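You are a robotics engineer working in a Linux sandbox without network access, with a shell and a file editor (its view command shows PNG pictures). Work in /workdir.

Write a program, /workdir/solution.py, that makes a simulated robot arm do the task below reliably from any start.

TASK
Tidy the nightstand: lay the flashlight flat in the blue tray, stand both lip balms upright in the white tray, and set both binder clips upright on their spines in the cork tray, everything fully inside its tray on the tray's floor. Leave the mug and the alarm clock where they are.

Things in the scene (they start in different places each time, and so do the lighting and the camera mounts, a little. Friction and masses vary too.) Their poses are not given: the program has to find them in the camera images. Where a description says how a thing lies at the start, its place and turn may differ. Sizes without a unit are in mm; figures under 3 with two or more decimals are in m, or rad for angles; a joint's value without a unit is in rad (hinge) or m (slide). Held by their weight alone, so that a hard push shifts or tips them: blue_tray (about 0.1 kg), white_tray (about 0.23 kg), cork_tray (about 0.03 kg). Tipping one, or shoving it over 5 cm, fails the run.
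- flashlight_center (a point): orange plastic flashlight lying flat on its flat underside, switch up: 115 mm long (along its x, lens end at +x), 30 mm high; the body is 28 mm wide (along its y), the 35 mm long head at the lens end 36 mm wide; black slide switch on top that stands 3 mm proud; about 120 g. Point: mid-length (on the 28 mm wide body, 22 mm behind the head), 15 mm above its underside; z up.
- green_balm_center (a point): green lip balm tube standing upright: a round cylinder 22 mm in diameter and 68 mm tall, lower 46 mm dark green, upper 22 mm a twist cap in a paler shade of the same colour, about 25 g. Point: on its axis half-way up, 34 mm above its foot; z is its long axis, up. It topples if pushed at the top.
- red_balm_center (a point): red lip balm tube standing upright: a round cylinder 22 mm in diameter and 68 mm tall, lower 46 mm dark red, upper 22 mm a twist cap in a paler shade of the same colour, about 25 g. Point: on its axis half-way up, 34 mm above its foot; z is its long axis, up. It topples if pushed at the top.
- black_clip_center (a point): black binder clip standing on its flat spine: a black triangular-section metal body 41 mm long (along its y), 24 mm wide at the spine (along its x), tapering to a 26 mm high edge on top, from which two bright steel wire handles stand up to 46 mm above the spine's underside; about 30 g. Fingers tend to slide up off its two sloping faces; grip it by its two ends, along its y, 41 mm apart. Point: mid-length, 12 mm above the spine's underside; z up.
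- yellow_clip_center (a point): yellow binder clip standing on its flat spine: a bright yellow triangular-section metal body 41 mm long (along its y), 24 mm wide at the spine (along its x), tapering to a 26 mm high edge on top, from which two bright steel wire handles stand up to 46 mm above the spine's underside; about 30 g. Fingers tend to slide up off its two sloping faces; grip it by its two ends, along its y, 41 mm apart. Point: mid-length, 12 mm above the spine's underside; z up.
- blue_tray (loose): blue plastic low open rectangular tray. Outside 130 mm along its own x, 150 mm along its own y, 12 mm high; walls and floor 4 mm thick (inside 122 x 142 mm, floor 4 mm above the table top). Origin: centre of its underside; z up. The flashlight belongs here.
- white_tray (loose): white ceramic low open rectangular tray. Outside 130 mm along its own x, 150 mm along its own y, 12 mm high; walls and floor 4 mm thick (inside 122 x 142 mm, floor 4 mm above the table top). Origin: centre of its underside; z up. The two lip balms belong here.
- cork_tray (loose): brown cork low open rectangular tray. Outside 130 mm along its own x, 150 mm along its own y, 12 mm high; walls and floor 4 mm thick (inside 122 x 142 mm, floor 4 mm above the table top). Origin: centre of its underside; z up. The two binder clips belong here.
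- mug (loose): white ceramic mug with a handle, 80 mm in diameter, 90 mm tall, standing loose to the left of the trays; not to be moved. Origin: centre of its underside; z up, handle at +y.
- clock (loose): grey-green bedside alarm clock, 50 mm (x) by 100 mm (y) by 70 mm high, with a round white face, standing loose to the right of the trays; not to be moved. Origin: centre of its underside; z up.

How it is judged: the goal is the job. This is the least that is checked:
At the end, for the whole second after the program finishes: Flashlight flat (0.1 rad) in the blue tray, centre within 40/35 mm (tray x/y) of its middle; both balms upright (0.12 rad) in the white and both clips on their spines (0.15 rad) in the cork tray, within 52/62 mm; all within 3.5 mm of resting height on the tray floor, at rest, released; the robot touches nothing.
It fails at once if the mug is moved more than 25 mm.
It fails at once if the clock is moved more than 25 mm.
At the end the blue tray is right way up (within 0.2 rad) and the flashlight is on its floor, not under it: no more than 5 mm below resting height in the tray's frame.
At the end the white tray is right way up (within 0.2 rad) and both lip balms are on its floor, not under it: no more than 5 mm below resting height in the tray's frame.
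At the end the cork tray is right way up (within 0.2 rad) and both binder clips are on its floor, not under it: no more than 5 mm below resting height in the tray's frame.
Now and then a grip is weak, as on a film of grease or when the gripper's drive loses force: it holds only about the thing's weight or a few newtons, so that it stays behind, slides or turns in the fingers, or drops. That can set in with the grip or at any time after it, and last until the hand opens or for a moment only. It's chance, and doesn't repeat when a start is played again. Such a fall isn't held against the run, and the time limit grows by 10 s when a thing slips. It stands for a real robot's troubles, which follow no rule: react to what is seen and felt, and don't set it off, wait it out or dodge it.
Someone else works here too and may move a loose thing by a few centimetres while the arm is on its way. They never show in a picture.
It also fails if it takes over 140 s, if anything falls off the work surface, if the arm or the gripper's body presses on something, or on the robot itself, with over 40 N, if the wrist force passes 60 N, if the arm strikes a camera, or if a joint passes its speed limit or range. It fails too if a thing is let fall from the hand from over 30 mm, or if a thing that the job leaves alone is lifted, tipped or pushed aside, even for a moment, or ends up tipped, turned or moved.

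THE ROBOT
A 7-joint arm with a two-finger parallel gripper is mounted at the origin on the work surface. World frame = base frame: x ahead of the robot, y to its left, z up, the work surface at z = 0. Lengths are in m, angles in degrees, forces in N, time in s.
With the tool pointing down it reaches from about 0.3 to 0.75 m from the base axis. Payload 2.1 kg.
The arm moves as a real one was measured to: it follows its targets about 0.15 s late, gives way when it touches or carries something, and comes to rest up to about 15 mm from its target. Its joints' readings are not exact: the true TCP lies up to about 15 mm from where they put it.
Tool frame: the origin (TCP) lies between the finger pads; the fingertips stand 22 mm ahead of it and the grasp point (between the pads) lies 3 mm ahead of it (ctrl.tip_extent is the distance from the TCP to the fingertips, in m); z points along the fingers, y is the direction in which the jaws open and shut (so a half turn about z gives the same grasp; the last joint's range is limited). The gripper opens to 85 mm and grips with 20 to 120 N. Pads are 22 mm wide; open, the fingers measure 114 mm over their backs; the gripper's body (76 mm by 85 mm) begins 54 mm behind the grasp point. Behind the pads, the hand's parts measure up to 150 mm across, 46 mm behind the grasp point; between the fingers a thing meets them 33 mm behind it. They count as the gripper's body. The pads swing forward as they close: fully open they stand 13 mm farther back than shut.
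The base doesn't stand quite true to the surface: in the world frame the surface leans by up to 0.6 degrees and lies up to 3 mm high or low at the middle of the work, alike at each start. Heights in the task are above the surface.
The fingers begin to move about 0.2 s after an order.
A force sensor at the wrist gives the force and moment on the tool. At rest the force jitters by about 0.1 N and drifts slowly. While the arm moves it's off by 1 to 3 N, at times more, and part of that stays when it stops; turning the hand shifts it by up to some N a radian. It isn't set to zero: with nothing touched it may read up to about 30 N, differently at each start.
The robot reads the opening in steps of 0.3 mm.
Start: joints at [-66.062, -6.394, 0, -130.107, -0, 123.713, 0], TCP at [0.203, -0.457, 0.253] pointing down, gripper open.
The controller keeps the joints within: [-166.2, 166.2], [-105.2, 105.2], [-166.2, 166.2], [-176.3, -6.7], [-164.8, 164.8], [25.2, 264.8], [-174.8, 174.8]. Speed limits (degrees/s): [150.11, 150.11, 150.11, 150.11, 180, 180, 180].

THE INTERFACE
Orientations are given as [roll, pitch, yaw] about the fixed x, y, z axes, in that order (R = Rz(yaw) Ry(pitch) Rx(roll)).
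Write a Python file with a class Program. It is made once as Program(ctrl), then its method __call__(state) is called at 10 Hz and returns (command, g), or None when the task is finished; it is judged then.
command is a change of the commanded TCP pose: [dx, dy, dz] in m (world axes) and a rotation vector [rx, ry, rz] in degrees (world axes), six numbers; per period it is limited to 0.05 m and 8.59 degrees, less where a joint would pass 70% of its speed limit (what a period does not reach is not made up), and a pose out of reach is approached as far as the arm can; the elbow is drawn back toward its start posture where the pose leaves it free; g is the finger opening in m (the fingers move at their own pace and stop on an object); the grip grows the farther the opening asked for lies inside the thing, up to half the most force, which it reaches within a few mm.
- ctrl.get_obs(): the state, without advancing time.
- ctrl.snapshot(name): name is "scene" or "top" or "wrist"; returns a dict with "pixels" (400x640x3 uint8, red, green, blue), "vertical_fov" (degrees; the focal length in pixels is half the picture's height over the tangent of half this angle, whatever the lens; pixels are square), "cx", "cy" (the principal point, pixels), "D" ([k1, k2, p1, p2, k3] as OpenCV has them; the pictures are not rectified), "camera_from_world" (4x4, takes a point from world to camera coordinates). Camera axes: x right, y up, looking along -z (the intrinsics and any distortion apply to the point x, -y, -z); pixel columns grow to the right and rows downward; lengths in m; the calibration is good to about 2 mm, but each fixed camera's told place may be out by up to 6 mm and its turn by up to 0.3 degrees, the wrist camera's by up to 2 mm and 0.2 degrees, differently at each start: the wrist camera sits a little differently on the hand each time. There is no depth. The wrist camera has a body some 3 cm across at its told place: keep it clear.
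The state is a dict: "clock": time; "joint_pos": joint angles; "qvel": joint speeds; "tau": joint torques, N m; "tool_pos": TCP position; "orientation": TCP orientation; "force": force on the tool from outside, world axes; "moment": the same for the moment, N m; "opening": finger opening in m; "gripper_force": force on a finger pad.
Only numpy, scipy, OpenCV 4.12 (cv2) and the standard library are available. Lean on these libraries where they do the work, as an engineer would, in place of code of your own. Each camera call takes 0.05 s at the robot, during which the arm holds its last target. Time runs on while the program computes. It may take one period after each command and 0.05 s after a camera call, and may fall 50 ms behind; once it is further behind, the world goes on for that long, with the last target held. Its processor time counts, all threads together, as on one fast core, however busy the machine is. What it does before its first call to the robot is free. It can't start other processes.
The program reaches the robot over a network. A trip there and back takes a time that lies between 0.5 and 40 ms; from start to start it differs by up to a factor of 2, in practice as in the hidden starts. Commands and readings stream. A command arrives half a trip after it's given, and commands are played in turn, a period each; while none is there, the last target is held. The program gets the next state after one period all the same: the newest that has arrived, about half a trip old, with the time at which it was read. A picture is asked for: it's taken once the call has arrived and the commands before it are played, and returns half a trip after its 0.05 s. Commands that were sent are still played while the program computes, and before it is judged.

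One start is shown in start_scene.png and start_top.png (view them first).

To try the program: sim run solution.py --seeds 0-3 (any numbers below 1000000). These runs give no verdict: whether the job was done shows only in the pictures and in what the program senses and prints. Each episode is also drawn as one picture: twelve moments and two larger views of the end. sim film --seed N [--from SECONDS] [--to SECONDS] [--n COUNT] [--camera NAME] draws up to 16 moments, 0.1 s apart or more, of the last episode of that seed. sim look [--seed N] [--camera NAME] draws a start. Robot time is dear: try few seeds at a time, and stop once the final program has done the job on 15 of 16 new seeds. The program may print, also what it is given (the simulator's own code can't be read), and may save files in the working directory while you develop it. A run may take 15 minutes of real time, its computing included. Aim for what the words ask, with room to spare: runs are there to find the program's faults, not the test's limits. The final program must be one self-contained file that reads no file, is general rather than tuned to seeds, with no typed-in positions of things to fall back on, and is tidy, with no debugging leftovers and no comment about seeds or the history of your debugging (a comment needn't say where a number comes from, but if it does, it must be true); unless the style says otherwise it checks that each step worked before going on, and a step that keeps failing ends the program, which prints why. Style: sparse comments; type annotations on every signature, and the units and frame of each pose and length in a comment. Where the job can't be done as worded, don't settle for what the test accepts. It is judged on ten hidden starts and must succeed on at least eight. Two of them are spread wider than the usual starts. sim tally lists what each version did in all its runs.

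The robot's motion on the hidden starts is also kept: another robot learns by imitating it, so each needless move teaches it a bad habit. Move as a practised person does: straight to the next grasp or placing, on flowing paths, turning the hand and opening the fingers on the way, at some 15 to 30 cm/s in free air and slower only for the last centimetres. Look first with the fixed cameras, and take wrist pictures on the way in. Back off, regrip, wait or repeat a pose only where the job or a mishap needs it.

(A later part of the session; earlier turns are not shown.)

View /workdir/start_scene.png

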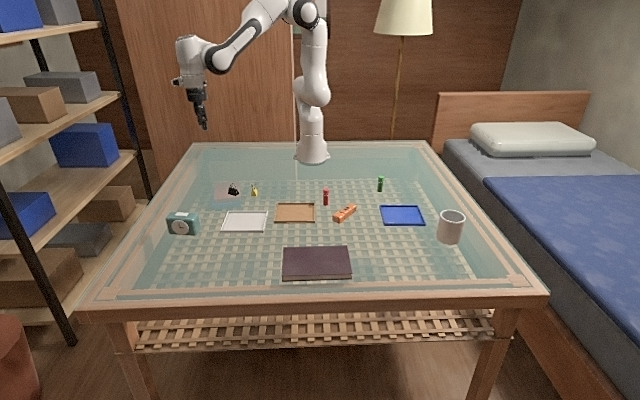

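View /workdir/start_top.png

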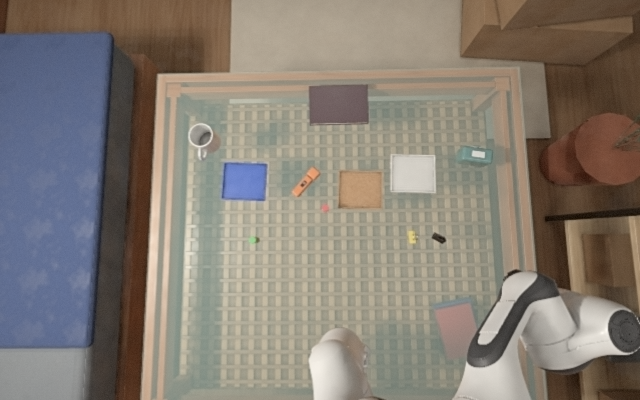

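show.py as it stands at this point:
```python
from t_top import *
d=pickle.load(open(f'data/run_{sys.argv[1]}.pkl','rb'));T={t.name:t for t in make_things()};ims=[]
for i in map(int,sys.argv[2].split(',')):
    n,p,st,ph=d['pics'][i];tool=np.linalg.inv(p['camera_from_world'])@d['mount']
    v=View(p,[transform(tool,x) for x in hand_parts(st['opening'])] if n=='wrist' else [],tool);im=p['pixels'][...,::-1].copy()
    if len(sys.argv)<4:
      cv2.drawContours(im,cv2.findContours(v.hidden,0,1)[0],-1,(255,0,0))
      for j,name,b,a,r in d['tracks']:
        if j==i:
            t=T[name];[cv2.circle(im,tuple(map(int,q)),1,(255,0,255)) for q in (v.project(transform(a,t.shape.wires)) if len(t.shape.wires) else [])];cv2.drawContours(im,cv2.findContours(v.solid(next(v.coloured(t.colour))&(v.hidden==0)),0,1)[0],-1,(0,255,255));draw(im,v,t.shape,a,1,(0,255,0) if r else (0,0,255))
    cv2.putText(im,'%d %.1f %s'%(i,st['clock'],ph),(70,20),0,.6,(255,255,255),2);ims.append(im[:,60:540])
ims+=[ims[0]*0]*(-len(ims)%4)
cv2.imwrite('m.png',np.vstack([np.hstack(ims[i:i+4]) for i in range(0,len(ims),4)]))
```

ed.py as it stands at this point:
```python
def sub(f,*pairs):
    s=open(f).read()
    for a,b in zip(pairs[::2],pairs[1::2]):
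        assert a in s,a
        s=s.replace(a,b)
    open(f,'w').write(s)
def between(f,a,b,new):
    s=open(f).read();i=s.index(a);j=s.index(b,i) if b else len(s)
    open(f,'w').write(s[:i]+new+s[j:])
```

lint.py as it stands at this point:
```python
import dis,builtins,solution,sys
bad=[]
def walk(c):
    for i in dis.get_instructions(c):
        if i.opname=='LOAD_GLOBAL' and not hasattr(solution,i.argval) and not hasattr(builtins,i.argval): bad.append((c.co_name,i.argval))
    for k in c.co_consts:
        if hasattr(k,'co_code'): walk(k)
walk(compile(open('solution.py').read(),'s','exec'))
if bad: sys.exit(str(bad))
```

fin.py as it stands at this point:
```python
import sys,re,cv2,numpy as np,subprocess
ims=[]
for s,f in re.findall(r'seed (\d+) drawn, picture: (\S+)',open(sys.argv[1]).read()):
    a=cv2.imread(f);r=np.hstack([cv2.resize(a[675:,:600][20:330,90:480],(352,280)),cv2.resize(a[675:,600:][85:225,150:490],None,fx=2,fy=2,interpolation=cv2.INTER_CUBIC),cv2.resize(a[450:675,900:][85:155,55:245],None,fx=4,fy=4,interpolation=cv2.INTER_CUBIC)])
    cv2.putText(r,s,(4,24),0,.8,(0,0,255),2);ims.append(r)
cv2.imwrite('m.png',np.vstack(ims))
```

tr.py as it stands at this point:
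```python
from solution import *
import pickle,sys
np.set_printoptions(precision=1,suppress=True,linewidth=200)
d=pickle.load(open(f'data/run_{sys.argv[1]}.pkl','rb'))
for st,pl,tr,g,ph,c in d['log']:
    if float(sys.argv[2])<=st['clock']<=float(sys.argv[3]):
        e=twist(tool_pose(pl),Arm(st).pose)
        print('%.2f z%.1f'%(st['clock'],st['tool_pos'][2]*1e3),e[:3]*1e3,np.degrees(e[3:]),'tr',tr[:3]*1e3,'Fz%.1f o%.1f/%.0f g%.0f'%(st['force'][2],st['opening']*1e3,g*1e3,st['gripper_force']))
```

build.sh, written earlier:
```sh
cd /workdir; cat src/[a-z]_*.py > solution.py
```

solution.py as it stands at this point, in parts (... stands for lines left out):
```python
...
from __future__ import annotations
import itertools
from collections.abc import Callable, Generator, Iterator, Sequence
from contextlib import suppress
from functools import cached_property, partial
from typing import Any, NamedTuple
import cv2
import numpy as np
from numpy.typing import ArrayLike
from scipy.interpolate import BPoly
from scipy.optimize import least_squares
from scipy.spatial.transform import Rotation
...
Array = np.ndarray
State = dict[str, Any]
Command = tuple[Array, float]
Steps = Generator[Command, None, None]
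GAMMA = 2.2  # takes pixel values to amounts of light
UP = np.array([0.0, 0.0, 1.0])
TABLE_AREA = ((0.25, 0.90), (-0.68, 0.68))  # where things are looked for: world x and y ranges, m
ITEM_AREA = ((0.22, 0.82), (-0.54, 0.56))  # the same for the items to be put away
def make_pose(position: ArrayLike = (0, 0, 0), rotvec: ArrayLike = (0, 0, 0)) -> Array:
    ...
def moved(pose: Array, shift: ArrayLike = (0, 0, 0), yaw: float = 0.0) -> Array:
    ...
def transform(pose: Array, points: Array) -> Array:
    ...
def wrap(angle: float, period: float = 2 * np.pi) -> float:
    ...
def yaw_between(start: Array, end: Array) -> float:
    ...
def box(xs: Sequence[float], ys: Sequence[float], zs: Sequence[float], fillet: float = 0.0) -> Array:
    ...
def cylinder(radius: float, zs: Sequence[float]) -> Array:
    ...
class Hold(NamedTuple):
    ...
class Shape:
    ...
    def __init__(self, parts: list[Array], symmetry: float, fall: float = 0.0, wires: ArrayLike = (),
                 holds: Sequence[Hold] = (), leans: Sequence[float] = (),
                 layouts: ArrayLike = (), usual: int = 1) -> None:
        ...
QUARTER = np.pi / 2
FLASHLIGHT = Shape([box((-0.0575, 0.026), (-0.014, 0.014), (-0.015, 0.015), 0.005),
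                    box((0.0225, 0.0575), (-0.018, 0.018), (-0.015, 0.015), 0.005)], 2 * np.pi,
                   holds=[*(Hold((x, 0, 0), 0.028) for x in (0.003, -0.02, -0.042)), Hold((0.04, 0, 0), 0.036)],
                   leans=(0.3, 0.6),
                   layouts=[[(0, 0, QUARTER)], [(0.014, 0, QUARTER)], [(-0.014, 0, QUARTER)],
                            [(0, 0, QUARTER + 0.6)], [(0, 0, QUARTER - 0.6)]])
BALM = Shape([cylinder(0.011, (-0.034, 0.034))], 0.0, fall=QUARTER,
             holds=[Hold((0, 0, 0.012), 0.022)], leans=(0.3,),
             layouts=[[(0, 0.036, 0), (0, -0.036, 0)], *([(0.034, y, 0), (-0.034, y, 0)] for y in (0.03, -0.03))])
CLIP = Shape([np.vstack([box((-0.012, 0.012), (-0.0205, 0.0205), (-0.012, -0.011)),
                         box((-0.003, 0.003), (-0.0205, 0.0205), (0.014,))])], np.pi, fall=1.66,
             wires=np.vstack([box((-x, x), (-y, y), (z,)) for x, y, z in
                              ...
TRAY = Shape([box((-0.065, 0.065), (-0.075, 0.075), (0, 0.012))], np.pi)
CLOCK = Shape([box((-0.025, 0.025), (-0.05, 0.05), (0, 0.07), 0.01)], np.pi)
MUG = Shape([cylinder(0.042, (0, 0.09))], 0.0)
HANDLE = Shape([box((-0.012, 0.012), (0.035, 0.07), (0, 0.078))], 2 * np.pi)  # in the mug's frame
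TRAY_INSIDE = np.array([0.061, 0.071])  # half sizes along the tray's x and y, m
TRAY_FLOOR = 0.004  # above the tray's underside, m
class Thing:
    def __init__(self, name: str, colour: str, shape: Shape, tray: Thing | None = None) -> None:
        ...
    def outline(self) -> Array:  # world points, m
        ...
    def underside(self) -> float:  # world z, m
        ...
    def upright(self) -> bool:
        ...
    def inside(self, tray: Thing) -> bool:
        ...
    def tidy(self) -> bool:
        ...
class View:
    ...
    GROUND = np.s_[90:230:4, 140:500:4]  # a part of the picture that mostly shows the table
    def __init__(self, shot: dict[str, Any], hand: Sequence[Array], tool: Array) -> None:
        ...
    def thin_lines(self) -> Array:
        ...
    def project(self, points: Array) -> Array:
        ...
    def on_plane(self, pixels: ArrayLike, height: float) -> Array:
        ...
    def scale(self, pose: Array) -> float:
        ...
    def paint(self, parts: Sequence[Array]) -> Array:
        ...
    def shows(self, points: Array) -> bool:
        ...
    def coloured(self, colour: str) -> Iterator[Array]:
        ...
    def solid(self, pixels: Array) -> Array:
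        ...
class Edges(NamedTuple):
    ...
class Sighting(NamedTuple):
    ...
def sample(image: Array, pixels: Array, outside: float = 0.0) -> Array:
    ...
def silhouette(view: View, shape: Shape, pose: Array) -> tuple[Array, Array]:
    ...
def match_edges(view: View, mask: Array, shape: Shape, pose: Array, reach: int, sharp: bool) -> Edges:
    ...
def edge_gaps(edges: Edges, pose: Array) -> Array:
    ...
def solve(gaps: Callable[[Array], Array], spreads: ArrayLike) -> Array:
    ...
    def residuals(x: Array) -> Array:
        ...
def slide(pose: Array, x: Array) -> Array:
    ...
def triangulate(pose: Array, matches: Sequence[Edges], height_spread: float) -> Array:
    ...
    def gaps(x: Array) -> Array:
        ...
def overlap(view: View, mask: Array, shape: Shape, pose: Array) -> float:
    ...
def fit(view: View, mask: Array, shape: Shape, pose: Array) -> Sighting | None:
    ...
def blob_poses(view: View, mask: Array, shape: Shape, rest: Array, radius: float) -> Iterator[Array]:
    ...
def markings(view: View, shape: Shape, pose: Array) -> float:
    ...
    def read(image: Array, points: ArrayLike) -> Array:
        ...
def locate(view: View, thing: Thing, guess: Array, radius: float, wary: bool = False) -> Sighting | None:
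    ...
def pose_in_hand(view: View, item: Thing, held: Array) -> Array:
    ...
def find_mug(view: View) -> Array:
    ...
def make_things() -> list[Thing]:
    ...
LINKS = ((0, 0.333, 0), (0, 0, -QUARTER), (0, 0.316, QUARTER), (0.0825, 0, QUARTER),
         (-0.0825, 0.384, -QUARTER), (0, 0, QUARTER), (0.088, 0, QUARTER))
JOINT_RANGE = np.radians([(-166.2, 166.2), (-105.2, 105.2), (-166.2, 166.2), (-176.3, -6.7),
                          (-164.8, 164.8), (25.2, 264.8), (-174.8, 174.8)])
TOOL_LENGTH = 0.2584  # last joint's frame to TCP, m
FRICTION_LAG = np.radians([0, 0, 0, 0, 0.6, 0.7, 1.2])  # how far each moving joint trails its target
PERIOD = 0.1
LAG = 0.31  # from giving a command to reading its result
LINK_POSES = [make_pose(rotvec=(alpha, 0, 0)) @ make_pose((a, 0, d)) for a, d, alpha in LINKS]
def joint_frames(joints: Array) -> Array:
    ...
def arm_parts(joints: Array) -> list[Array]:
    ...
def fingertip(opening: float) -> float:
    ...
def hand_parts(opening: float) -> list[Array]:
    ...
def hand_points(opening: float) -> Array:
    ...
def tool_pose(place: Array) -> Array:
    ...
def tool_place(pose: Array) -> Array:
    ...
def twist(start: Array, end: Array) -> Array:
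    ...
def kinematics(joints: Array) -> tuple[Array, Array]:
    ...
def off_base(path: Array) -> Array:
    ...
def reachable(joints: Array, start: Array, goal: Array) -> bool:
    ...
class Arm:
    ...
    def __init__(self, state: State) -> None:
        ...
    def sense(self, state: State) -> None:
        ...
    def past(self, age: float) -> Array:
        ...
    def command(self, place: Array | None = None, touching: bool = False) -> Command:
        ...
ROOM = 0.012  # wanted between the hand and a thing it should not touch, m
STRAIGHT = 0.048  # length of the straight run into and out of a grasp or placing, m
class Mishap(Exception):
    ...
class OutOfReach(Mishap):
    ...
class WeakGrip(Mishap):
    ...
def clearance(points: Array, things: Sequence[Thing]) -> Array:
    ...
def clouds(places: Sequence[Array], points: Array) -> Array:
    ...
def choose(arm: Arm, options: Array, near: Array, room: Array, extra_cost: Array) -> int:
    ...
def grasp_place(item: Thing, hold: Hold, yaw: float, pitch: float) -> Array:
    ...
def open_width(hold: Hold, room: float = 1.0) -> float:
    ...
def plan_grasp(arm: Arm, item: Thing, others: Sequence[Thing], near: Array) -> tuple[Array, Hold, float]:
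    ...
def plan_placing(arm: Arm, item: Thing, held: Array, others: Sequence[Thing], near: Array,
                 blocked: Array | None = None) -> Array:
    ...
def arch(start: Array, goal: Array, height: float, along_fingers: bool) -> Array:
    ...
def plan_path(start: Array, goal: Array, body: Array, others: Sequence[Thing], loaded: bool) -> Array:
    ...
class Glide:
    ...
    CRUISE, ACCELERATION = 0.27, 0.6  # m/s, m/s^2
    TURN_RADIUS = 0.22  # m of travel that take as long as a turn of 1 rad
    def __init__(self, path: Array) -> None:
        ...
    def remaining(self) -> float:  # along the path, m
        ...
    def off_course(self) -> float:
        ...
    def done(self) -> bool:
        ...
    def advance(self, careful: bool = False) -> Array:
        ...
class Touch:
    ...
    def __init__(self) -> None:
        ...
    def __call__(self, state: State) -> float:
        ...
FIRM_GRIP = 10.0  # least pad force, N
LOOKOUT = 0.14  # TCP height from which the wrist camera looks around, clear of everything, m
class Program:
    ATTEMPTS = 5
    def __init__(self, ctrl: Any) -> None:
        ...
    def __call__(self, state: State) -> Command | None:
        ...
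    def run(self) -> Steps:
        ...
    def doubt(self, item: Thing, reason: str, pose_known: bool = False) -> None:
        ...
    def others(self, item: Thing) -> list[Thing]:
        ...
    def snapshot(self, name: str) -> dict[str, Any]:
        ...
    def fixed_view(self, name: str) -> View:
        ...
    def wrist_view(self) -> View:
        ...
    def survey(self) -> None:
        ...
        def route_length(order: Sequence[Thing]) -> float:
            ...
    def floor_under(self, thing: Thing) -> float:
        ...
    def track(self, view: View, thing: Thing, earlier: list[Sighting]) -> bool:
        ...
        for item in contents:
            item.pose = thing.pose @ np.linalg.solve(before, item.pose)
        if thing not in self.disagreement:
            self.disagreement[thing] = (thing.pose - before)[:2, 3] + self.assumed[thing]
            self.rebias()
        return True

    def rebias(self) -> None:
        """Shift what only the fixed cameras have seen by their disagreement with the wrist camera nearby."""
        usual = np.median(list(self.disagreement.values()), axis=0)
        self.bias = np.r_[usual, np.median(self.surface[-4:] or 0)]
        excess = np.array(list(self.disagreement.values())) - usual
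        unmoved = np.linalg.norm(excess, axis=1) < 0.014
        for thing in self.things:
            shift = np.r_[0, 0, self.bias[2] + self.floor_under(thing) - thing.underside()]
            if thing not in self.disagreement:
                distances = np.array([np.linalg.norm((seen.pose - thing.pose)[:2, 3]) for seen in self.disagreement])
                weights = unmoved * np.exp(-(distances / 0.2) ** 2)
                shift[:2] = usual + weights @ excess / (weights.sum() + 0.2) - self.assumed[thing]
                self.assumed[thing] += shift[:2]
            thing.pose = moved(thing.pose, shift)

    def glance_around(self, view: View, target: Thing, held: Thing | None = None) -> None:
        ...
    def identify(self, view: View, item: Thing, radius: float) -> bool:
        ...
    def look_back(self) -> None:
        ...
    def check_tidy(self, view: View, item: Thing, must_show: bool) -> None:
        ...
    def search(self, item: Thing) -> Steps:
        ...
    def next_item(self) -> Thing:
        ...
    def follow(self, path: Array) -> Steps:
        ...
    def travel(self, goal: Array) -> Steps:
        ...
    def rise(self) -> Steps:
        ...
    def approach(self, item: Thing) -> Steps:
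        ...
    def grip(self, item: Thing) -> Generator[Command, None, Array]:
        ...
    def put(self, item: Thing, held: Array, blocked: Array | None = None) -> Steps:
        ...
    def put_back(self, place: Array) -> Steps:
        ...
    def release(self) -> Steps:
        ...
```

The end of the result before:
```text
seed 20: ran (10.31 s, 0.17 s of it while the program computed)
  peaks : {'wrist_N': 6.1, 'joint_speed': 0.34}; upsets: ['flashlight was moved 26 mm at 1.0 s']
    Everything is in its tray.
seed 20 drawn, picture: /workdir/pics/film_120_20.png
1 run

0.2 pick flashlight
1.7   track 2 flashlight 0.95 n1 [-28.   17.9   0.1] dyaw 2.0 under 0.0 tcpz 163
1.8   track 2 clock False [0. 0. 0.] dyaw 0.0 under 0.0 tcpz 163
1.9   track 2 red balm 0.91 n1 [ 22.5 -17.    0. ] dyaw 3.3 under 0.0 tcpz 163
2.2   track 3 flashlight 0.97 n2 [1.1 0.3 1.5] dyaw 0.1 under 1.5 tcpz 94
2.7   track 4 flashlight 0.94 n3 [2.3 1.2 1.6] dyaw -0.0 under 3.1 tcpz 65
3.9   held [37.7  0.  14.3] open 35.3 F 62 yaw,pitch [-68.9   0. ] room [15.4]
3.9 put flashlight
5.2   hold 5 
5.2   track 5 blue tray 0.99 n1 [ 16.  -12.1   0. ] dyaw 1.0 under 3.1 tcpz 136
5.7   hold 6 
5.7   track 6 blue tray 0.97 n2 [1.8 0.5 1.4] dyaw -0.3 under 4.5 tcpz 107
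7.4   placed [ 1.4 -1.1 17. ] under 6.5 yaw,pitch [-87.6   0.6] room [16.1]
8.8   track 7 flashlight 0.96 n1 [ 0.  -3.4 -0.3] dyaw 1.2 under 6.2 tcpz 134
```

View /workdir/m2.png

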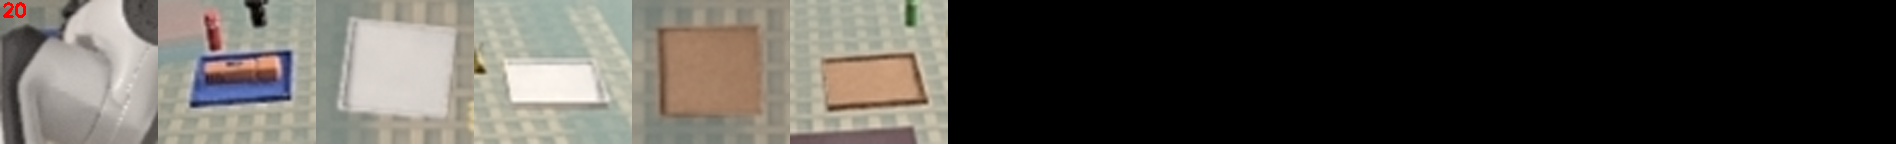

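```bash
cd /workdir; python3 show.py 20 2,3,4,5; python3 - <<'E'
import pickle,glob,numpy as np
o=[];c=[]
for f in glob.glob('data/run_*.pkl'):
    d=pickle.load(open(f,'rb'))
    t=[x for x in d['tracks'] if x[4] is True]
    if t:o.append((round(float(np.linalg.norm((t[0][3]-t[0][2])[:2,3])*1e3)),t[0][1][:2]))
    c+=[(f[9:-4],x[0],x[4]) for x in d['tracks'] if x[1]=='clock']
print(sorted(o));print(c)
E
```

View /workdir/m.png

```text
Traceback (most recent call last):
  File "<stdin>", line 4, in <module>
_pickle.UnpicklingError: pickle data was truncated
```

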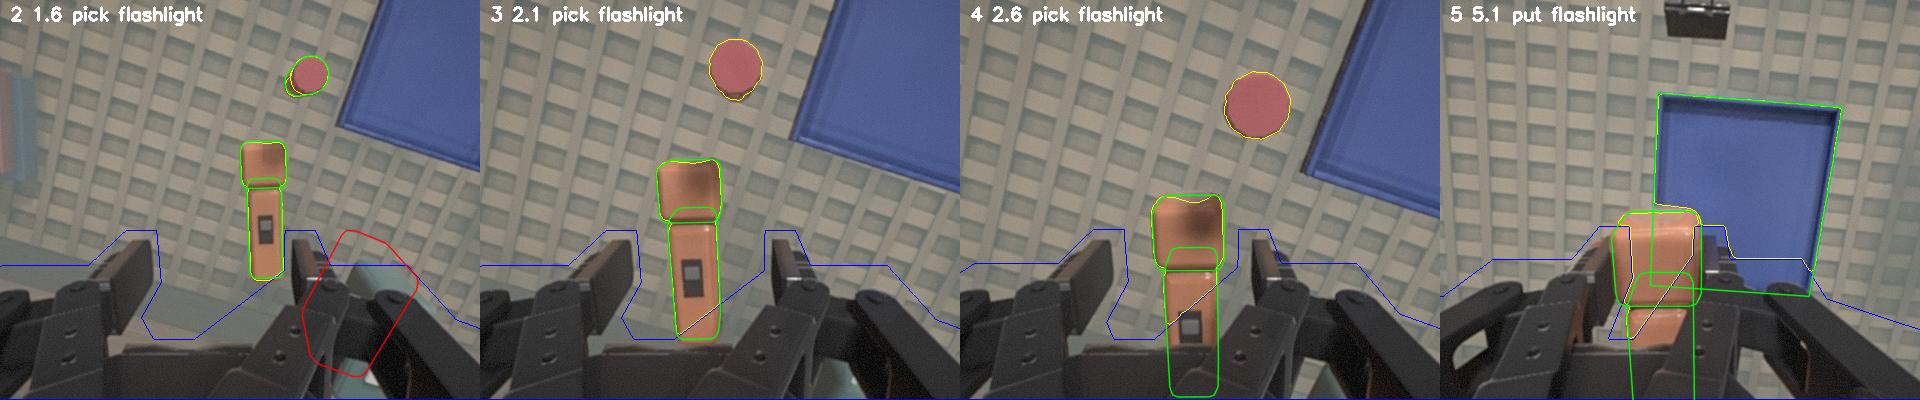

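```bash
cd /workdir; python3 - <<'E'
import pickle,glob,numpy as np
o=[]
for f in glob.glob('data/run_*.pkl'):
    try:d=pickle.load(open(f,'rb'));t=[x for x in d['tracks'] if x[4] is True]
    except Exception: continue
    if t:o.append((round(float(np.linalg.norm((t[0][3]-t[0][2])[:2,3])*1e3)),t[0][1][:2]))
print(sorted(o))
E
```

```text
[(4, 'ye'), (5, 're'), (5, 'ye'), (6, 'gr'), (6, 'gr'), (6, 're'), (8, 'gr'), (8, 'ye'), (9, 'bl'), (9, 'fl'), (9, 'gr'), (9, 're'), (9, 're'), (9, 'ye'), (10, 'bl'), (10, 'gr'), (12, 'gr'), (12, 'ye'), (13, 'bl'), (13, 'bl'), (13, 'ye'), (14, 'fl'), (14, 'ye'), (24, 'fl'), (33, 'fl')]
```

```bash
cd /workdir; python3 - <<'E'
from ed import *
if 'credible' not in open('src/d_task.py').read():
  sub('src/d_task.py',
"""        usual = np.median(list(self.disagreement.values()), axis=0)
""","""        offsets = np.array(list(self.disagreement.values()))
        credible = (np.linalg.norm(offsets, axis=1) < 0.02) | (len(offsets) > 2)  # m; more suggests it was moved
        usual = np.median(offsets[credible], axis=0) if credible.any() else np.zeros(2)
""","excess = np.array(list(self.disagreement.values())) - usual","excess = offsets - usual")
E
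sh build.sh; python3 lint.py; awk 'length>120{print FNR}' solution.py; grep -n "def rebias" -A10 solution.py; md5sum solution.py; sim run solution.py --seeds 220-224 | sed 's/(forces.*limit)//' | tee g5.txt; python3 fin.py g5.txt
```

View /workdir/m.png

```text
1002:    def rebias(self) -> None:
1003-        """Shift what only the fixed cameras have seen by their disagreement with the wrist camera nearby."""
1004-        offsets = np.array(list(self.disagreement.values()))
1005-        credible = (np.linalg.norm(offsets, axis=1) < 0.02) | (len(offsets) > 2)  # m; more suggests it was moved
1006-        usual = np.median(offsets[credible], axis=0) if credible.any() else np.zeros(2)
1007-        self.bias = np.r_[usual, np.median(self.surface[-4:] or 0)]
1008-        excess = offsets - usual
1009-        unmoved = np.linalg.norm(excess, axis=1) < 0.014
1010-        for thing in self.things:
1011-            shift = np.r_[0, 0, self.bias[2] + self.floor_under(thing) - thing.underside()]
1012-            if thing not in self.disagreement:
6362997958727cf515b8475b9c48870e  solution.py
seed 220: ran (40.5 s, 0.27 s of it while the program computed)
  peaks : {'wrist_N': 8.81, 'joint_speed': 0.46}
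  printed:
    green balm: the grip went weak (try 1 of 5).
    Everything is in its tray.
seed 221: ran (39.08 s, 0.33 s of it while the program computed)
  peaks : {'wrist_N': 7.98, 'joint_speed': 0.4}; upsets: ['flashlight was moved 17 mm at 6.9 s']
  printed:
    black clip: the grip went weak (try 1 of 5).
    Everything is in its tray.
seed 222: ran (39.77 s, 0.43 s of it while the program computed)
  peaks : {'wrist_N': 9.79, 'joint_speed': 0.51}; upsets: ['flashlight was moved 31 mm at 2.0 s']
  printed:
    black clip: the grip went weak (try 1 of 5).
    Everything is in its tray.
seed 223: ran (39.65 s, 0.38 s of it while the program computed)
  peaks : {'wrist_N': 8.34, 'joint_speed': 0.4}; upsets: ['flashlight was moved 23 mm at 7.4 s']
  printed:
    yellow clip: the grip went weak (try 1 of 5).
    Everything is in its tray.
seed 224: ran (42.38 s, 0.23 s of it while the program computed)
  peaks : {'wrist_N': 8.96, 'joint_speed': 0.51}
  printed:
    Everything is in its tray.
seed 220 drawn, picture: /workdir/pics/film_125_220.png
seed 221 drawn, picture: /workdir/pics/film_125_221.png
seed 222 drawn, picture: /workdir/pics/film_125_222.png
seed 223 drawn, picture: /workdir/pics/film_125_223.png
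seed 224 drawn, picture: /workdir/pics/film_125_224.png
5 run
```

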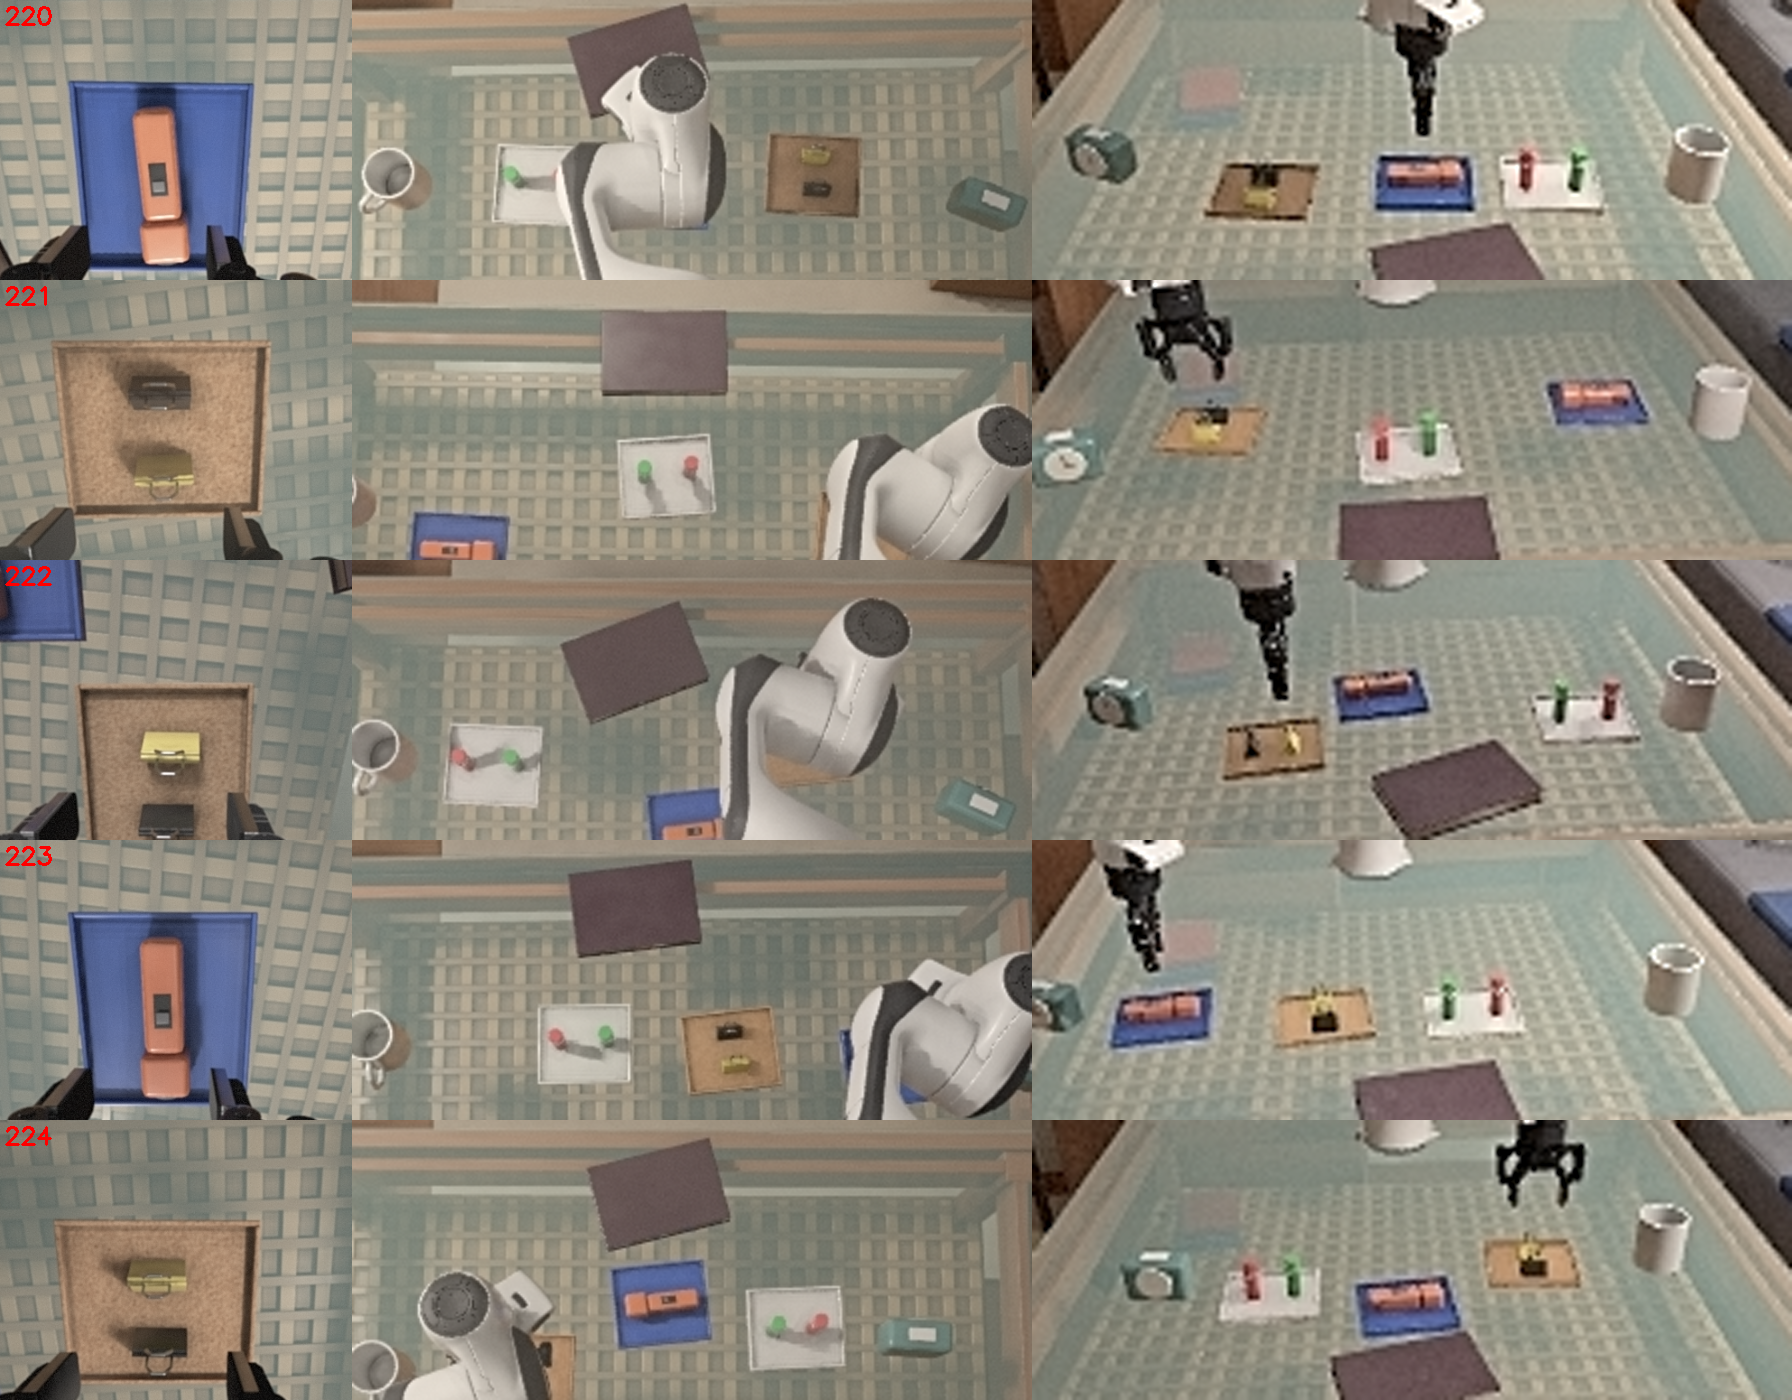

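```bash
cd /workdir; python3 tr.py 205 25.5 26.9 | awk '{print $1,$2,$(NF-2),$(NF-1),$NF}'; echo; python3 tr.py 218 33.2 34.5 | awk '{print $1,$2,$(NF-2),$(NF-1),$NF}'
```

```text
25.53 z55.1 Fz-2.5 o23.4/14 g0
25.63 z55.6 Fz-3.2 o20.3/14 g59
25.73 z55.5 Fz-2.1 o20.3/14 g59
25.83 z55.5 Fz-3.0 o21.4/14 g14
25.93 z55.5 Fz-2.8 o21.7/14 g6
26.03 z56.6 Fz-3.5 o21.7/14 g6
26.13 z59.9 Fz-1.8 o21.7/14 g6
26.23 z59.7 Fz-2.0 o21.7/14 g6
26.33 z56.9 Fz-3.2 o21.7/14 g6
26.43 z54.7 Fz-2.4 o21.7/48 g6
26.53 z54.4 Fz-2.4 o21.7/48 g6
26.63 z54.4 Fz-2.4 o21.7/48 g6
26.73 z54.4 Fz-2.4 o31.2/14 g0
26.83 z54.4 Fz-2.4 o46.1/14 g0

33.26 z35.8 Fz-7.1 o27.1/20 g63
33.36 z35.1 Fz1.5 o27.1/20 g65
33.46 z35.2 Fz-7.2 o27.5/20 g29
33.56 z35.1 Fz-7.3 o27.8/20 g4
33.66 z36.6 Fz-8.4 o27.8/20 g4
33.76 z40.4 Fz-6.5 o27.8/20 g3
33.86 z40.0 Fz-6.5 o27.8/20 g3
33.96 z36.7 Fz-7.3 o27.8/20 g4
34.06 z34.2 Fz-7.0 o27.8/44 g4
34.16 z33.9 Fz-6.8 o27.8/44 g4
34.26 z33.9 Fz-6.7 o27.8/44 g4
34.36 z33.8 Fz-6.7 o36.3/20 g0
34.46 z33.7 Fz-6.9 o44.1/20 g0
```

```bash
cd /workdir; sim run solution.py --seeds 225-229 | sed 's/(forces.*limit)//' | tee g6.txt; python3 fin.py g6.txt
```

View /workdir/m.png

```text
seed 225: ran (36.63 s, 0.39 s of it while the program computed)
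  peaks : {'wrist_N': 8.63, 'joint_speed': 0.44}; upsets: ['flashlight was moved 20 mm at 1.2 s']
  printed:
    Everything is in its tray.
seed 226: ran (38.58 s, 0.19 s of it while the program computed)
  peaks : {'wrist_N': 8.9, 'joint_speed': 0.45}; upsets: ['flashlight was moved 32 mm at 7.7 s']
  printed:
    Everything is in its tray.
seed 227: ran (39.03 s, 0.43 s of it while the program computed)
  peaks : {'wrist_N': 10.47, 'joint_speed': 0.52}; upsets: ['flashlight was moved 24 mm at 2.1 s']
  printed:
    flashlight: the grip went weak (try 1 of 5).
    Everything is in its tray.
seed 228: ran (37.08 s, 0.29 s of it while the program computed)
  peaks : {'wrist_N': 7.53, 'joint_speed': 0.5}
  printed:
    Everything is in its tray.
seed 229: ran (36.46 s, 0.38 s of it while the program computed)
  peaks : {'wrist_N': 9.19, 'joint_speed': 0.49}
  printed:
    Everything is in its tray.
seed 225 drawn, picture: /workdir/pics/film_130_225.png
seed 226 drawn, picture: /workdir/pics/film_130_226.png
seed 227 drawn, picture: /workdir/pics/film_130_227.png
seed 228 drawn, picture: /workdir/pics/film_130_228.png
seed 229 drawn, picture: /workdir/pics/film_130_229.png
5 run
```

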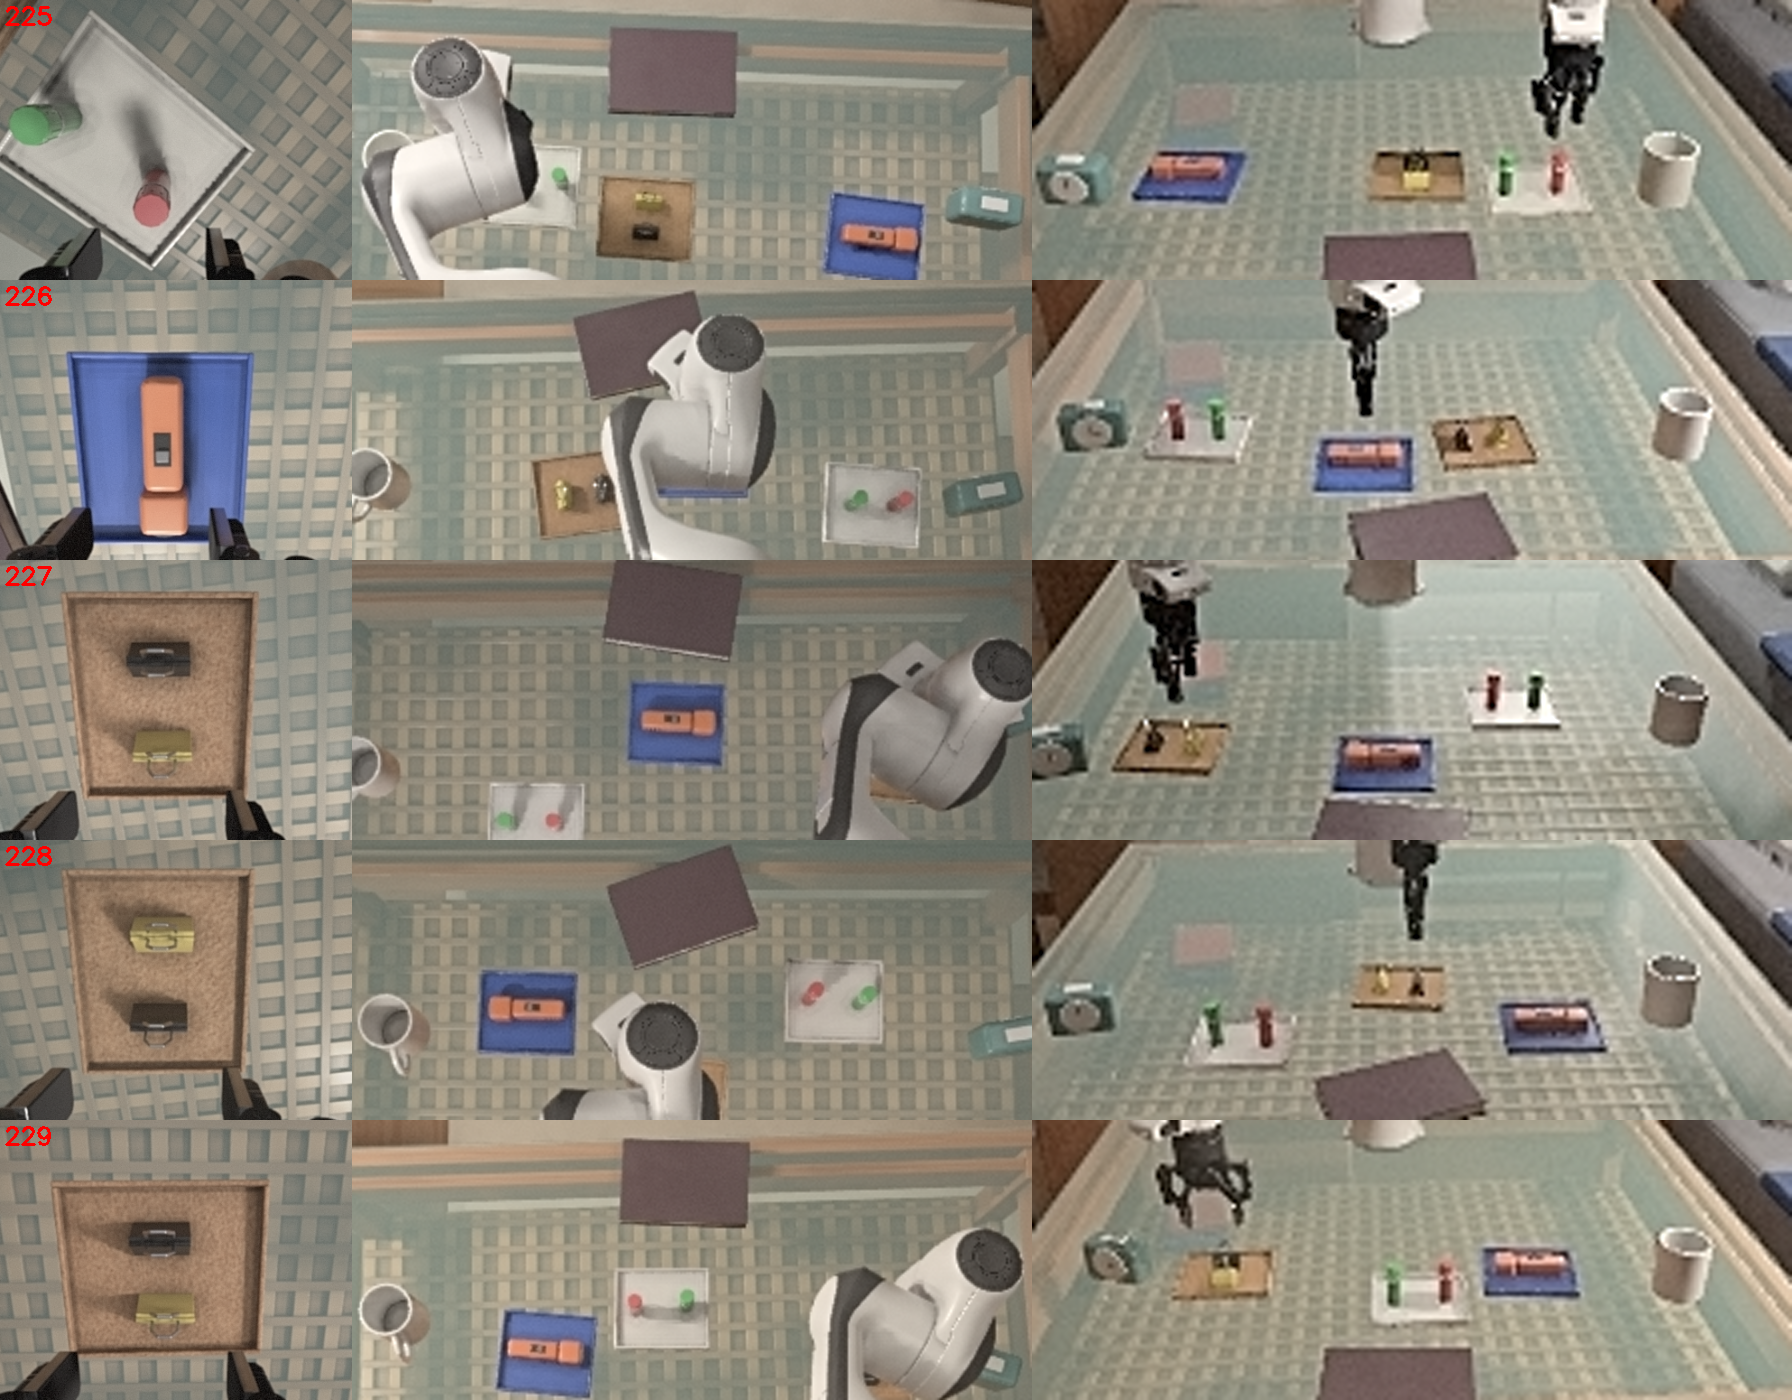

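```bash
cd /workdir; sim run solution.py --seeds 230-235 | sed 's/(forces.*limit)//' | tee g7.txt; python3 fin.py g7.txt
```

View /workdir/m.png

```text
seed 230: ran (36.73 s, 0.35 s of it while the program computed)
  peaks : {'wrist_N': 7.92, 'joint_speed': 0.48}
  printed:
    Everything is in its tray.
seed 231: ran (37.78 s, 0.24 s of it while the program computed)
  peaks : {'wrist_N': 8.39, 'joint_speed': 0.45}; upsets: ['flashlight was moved 26 mm at 5.9 s']
  printed:
    Everything is in its tray.
seed 232: ran (37.49 s, 0.44 s of it while the program computed)
  peaks : {'wrist_N': 8.69, 'joint_speed': 0.47}
  printed:
    Everything is in its tray.
seed 233: ran (41.95 s, 0.26 s of it while the program computed)
  peaks : {'wrist_N': 8.22, 'joint_speed': 0.39}
  printed:
    Everything is in its tray.
seed 234: ran (37.0 s, 0.41 s of it while the program computed)
  peaks : {'wrist_N': 9.45, 'joint_speed': 0.37}; upsets: ['flashlight was moved 15 mm at 1.8 s']
  printed:
    Everything is in its tray.
seed 235: ran (39.59 s, 0.26 s of it while the program computed)
  peaks : {'wrist_N': 8.52, 'joint_speed': 0.38}; upsets: ['flashlight was moved 34 mm at 7.9 s']
  printed:
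    Everything is in its tray.
seed 230 drawn, picture: /workdir/pics/film_136_230.png
seed 231 drawn, picture: /workdir/pics/film_136_231.png
seed 232 drawn, picture: /workdir/pics/film_136_232.png
seed 233 drawn, picture: /workdir/pics/film_136_233.png
seed 234 drawn, picture: /workdir/pics/film_136_234.png
seed 235 drawn, picture: /workdir/pics/film_136_235.png
6 run
```

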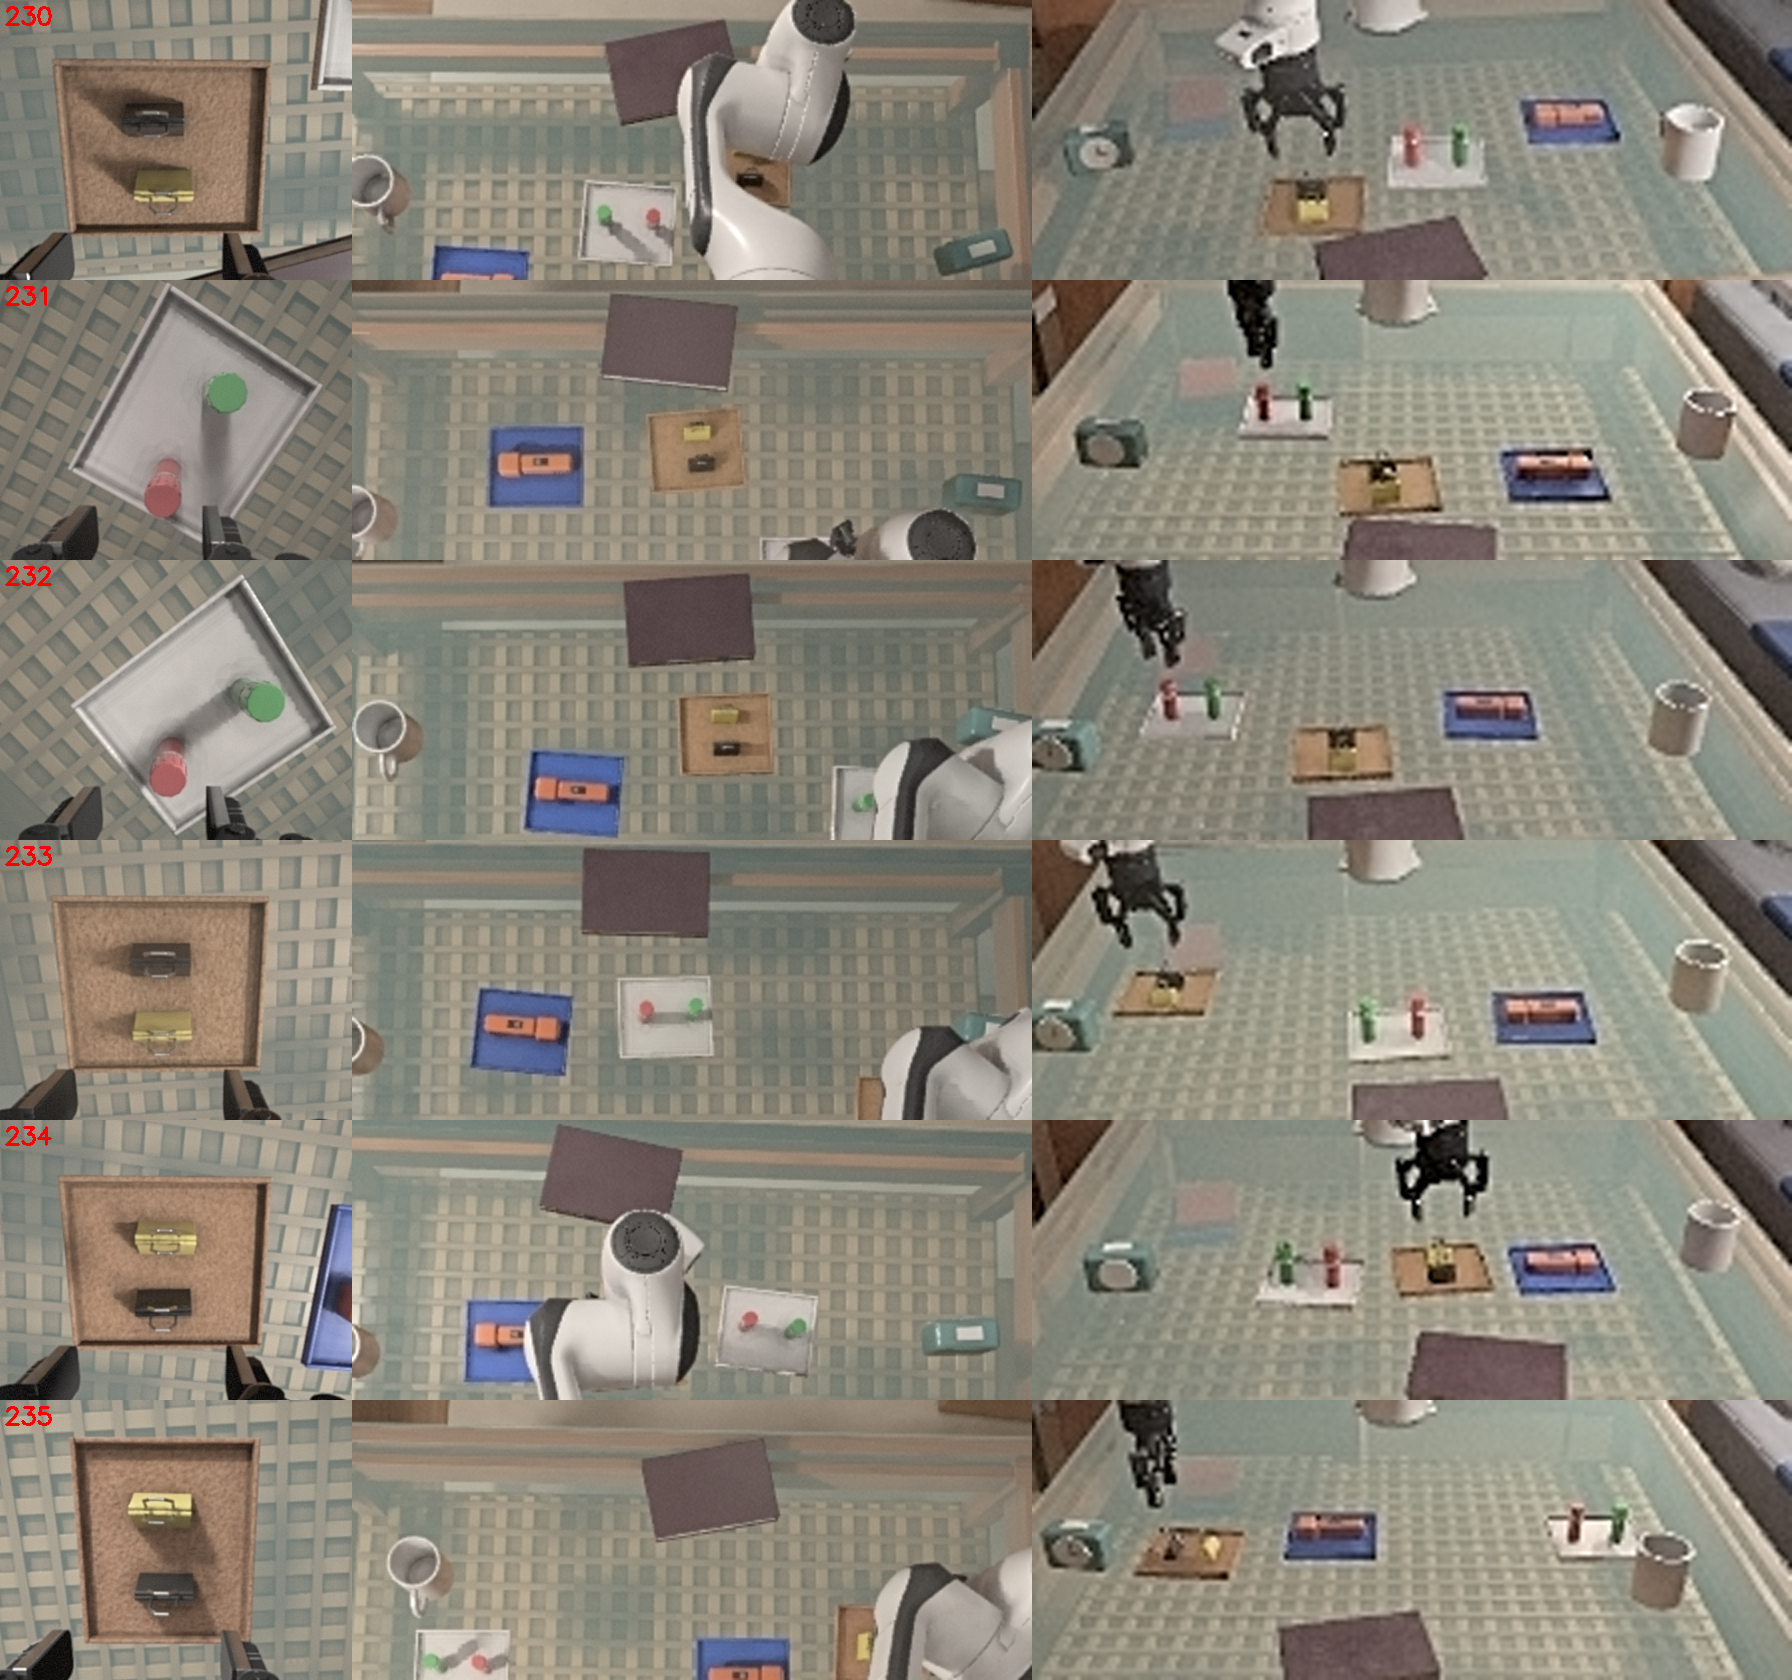

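```bash
cd /workdir; md5sum solution.py; python3 lint.py; grep -niE "seed|debug|pickle|open\(|TODO:" solution.py; sim tally | tail -8
```

```text
6362997958727cf515b8475b9c48870e  solution.py
890:        while self.todo:
908:            if not self.todo:
922:        if item not in self.todo:
1093:        for item in self.todo:
version 18, dev.py: 1 runs, on seeds 205; peak wrist force 8 N, highest fall 0 mm, largest shift of a thing to be left alone 0 mm
version 19, dev.py: 1 runs, on seeds 208; peak wrist force 15 N, highest fall 0 mm, largest shift of a thing to be left alone 0 mm
version 20, dev.py: 1 runs, on seeds 208; peak wrist force 26 N, highest fall 0 mm, largest shift of a thing to be left alone 0 mm
version 21, solution.py: 10 runs, on seeds 210-219; peak wrist force 16 N, highest fall 5 mm, largest shift of a thing to be left alone 9 mm
version 22, dev.py: 1 runs, on seeds 218; peak wrist force 16 N, highest fall 0 mm, largest shift of a thing to be left alone 5 mm
version 23, dev.py: 1 runs, on seeds 218; peak wrist force 8 N, highest fall 0 mm, largest shift of a thing to be left alone 0 mm
version 24, dev.py: 1 runs, on seeds 20; peak wrist force 6 N, highest fall 0 mm, largest shift of a thing to be left alone 0 mm
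version 25, solution.py as it stands: 16 runs, on seeds 220-235; peak wrist force 10 N, highest fall 0 mm, largest shift of a thing to be left alone 0 mm
```

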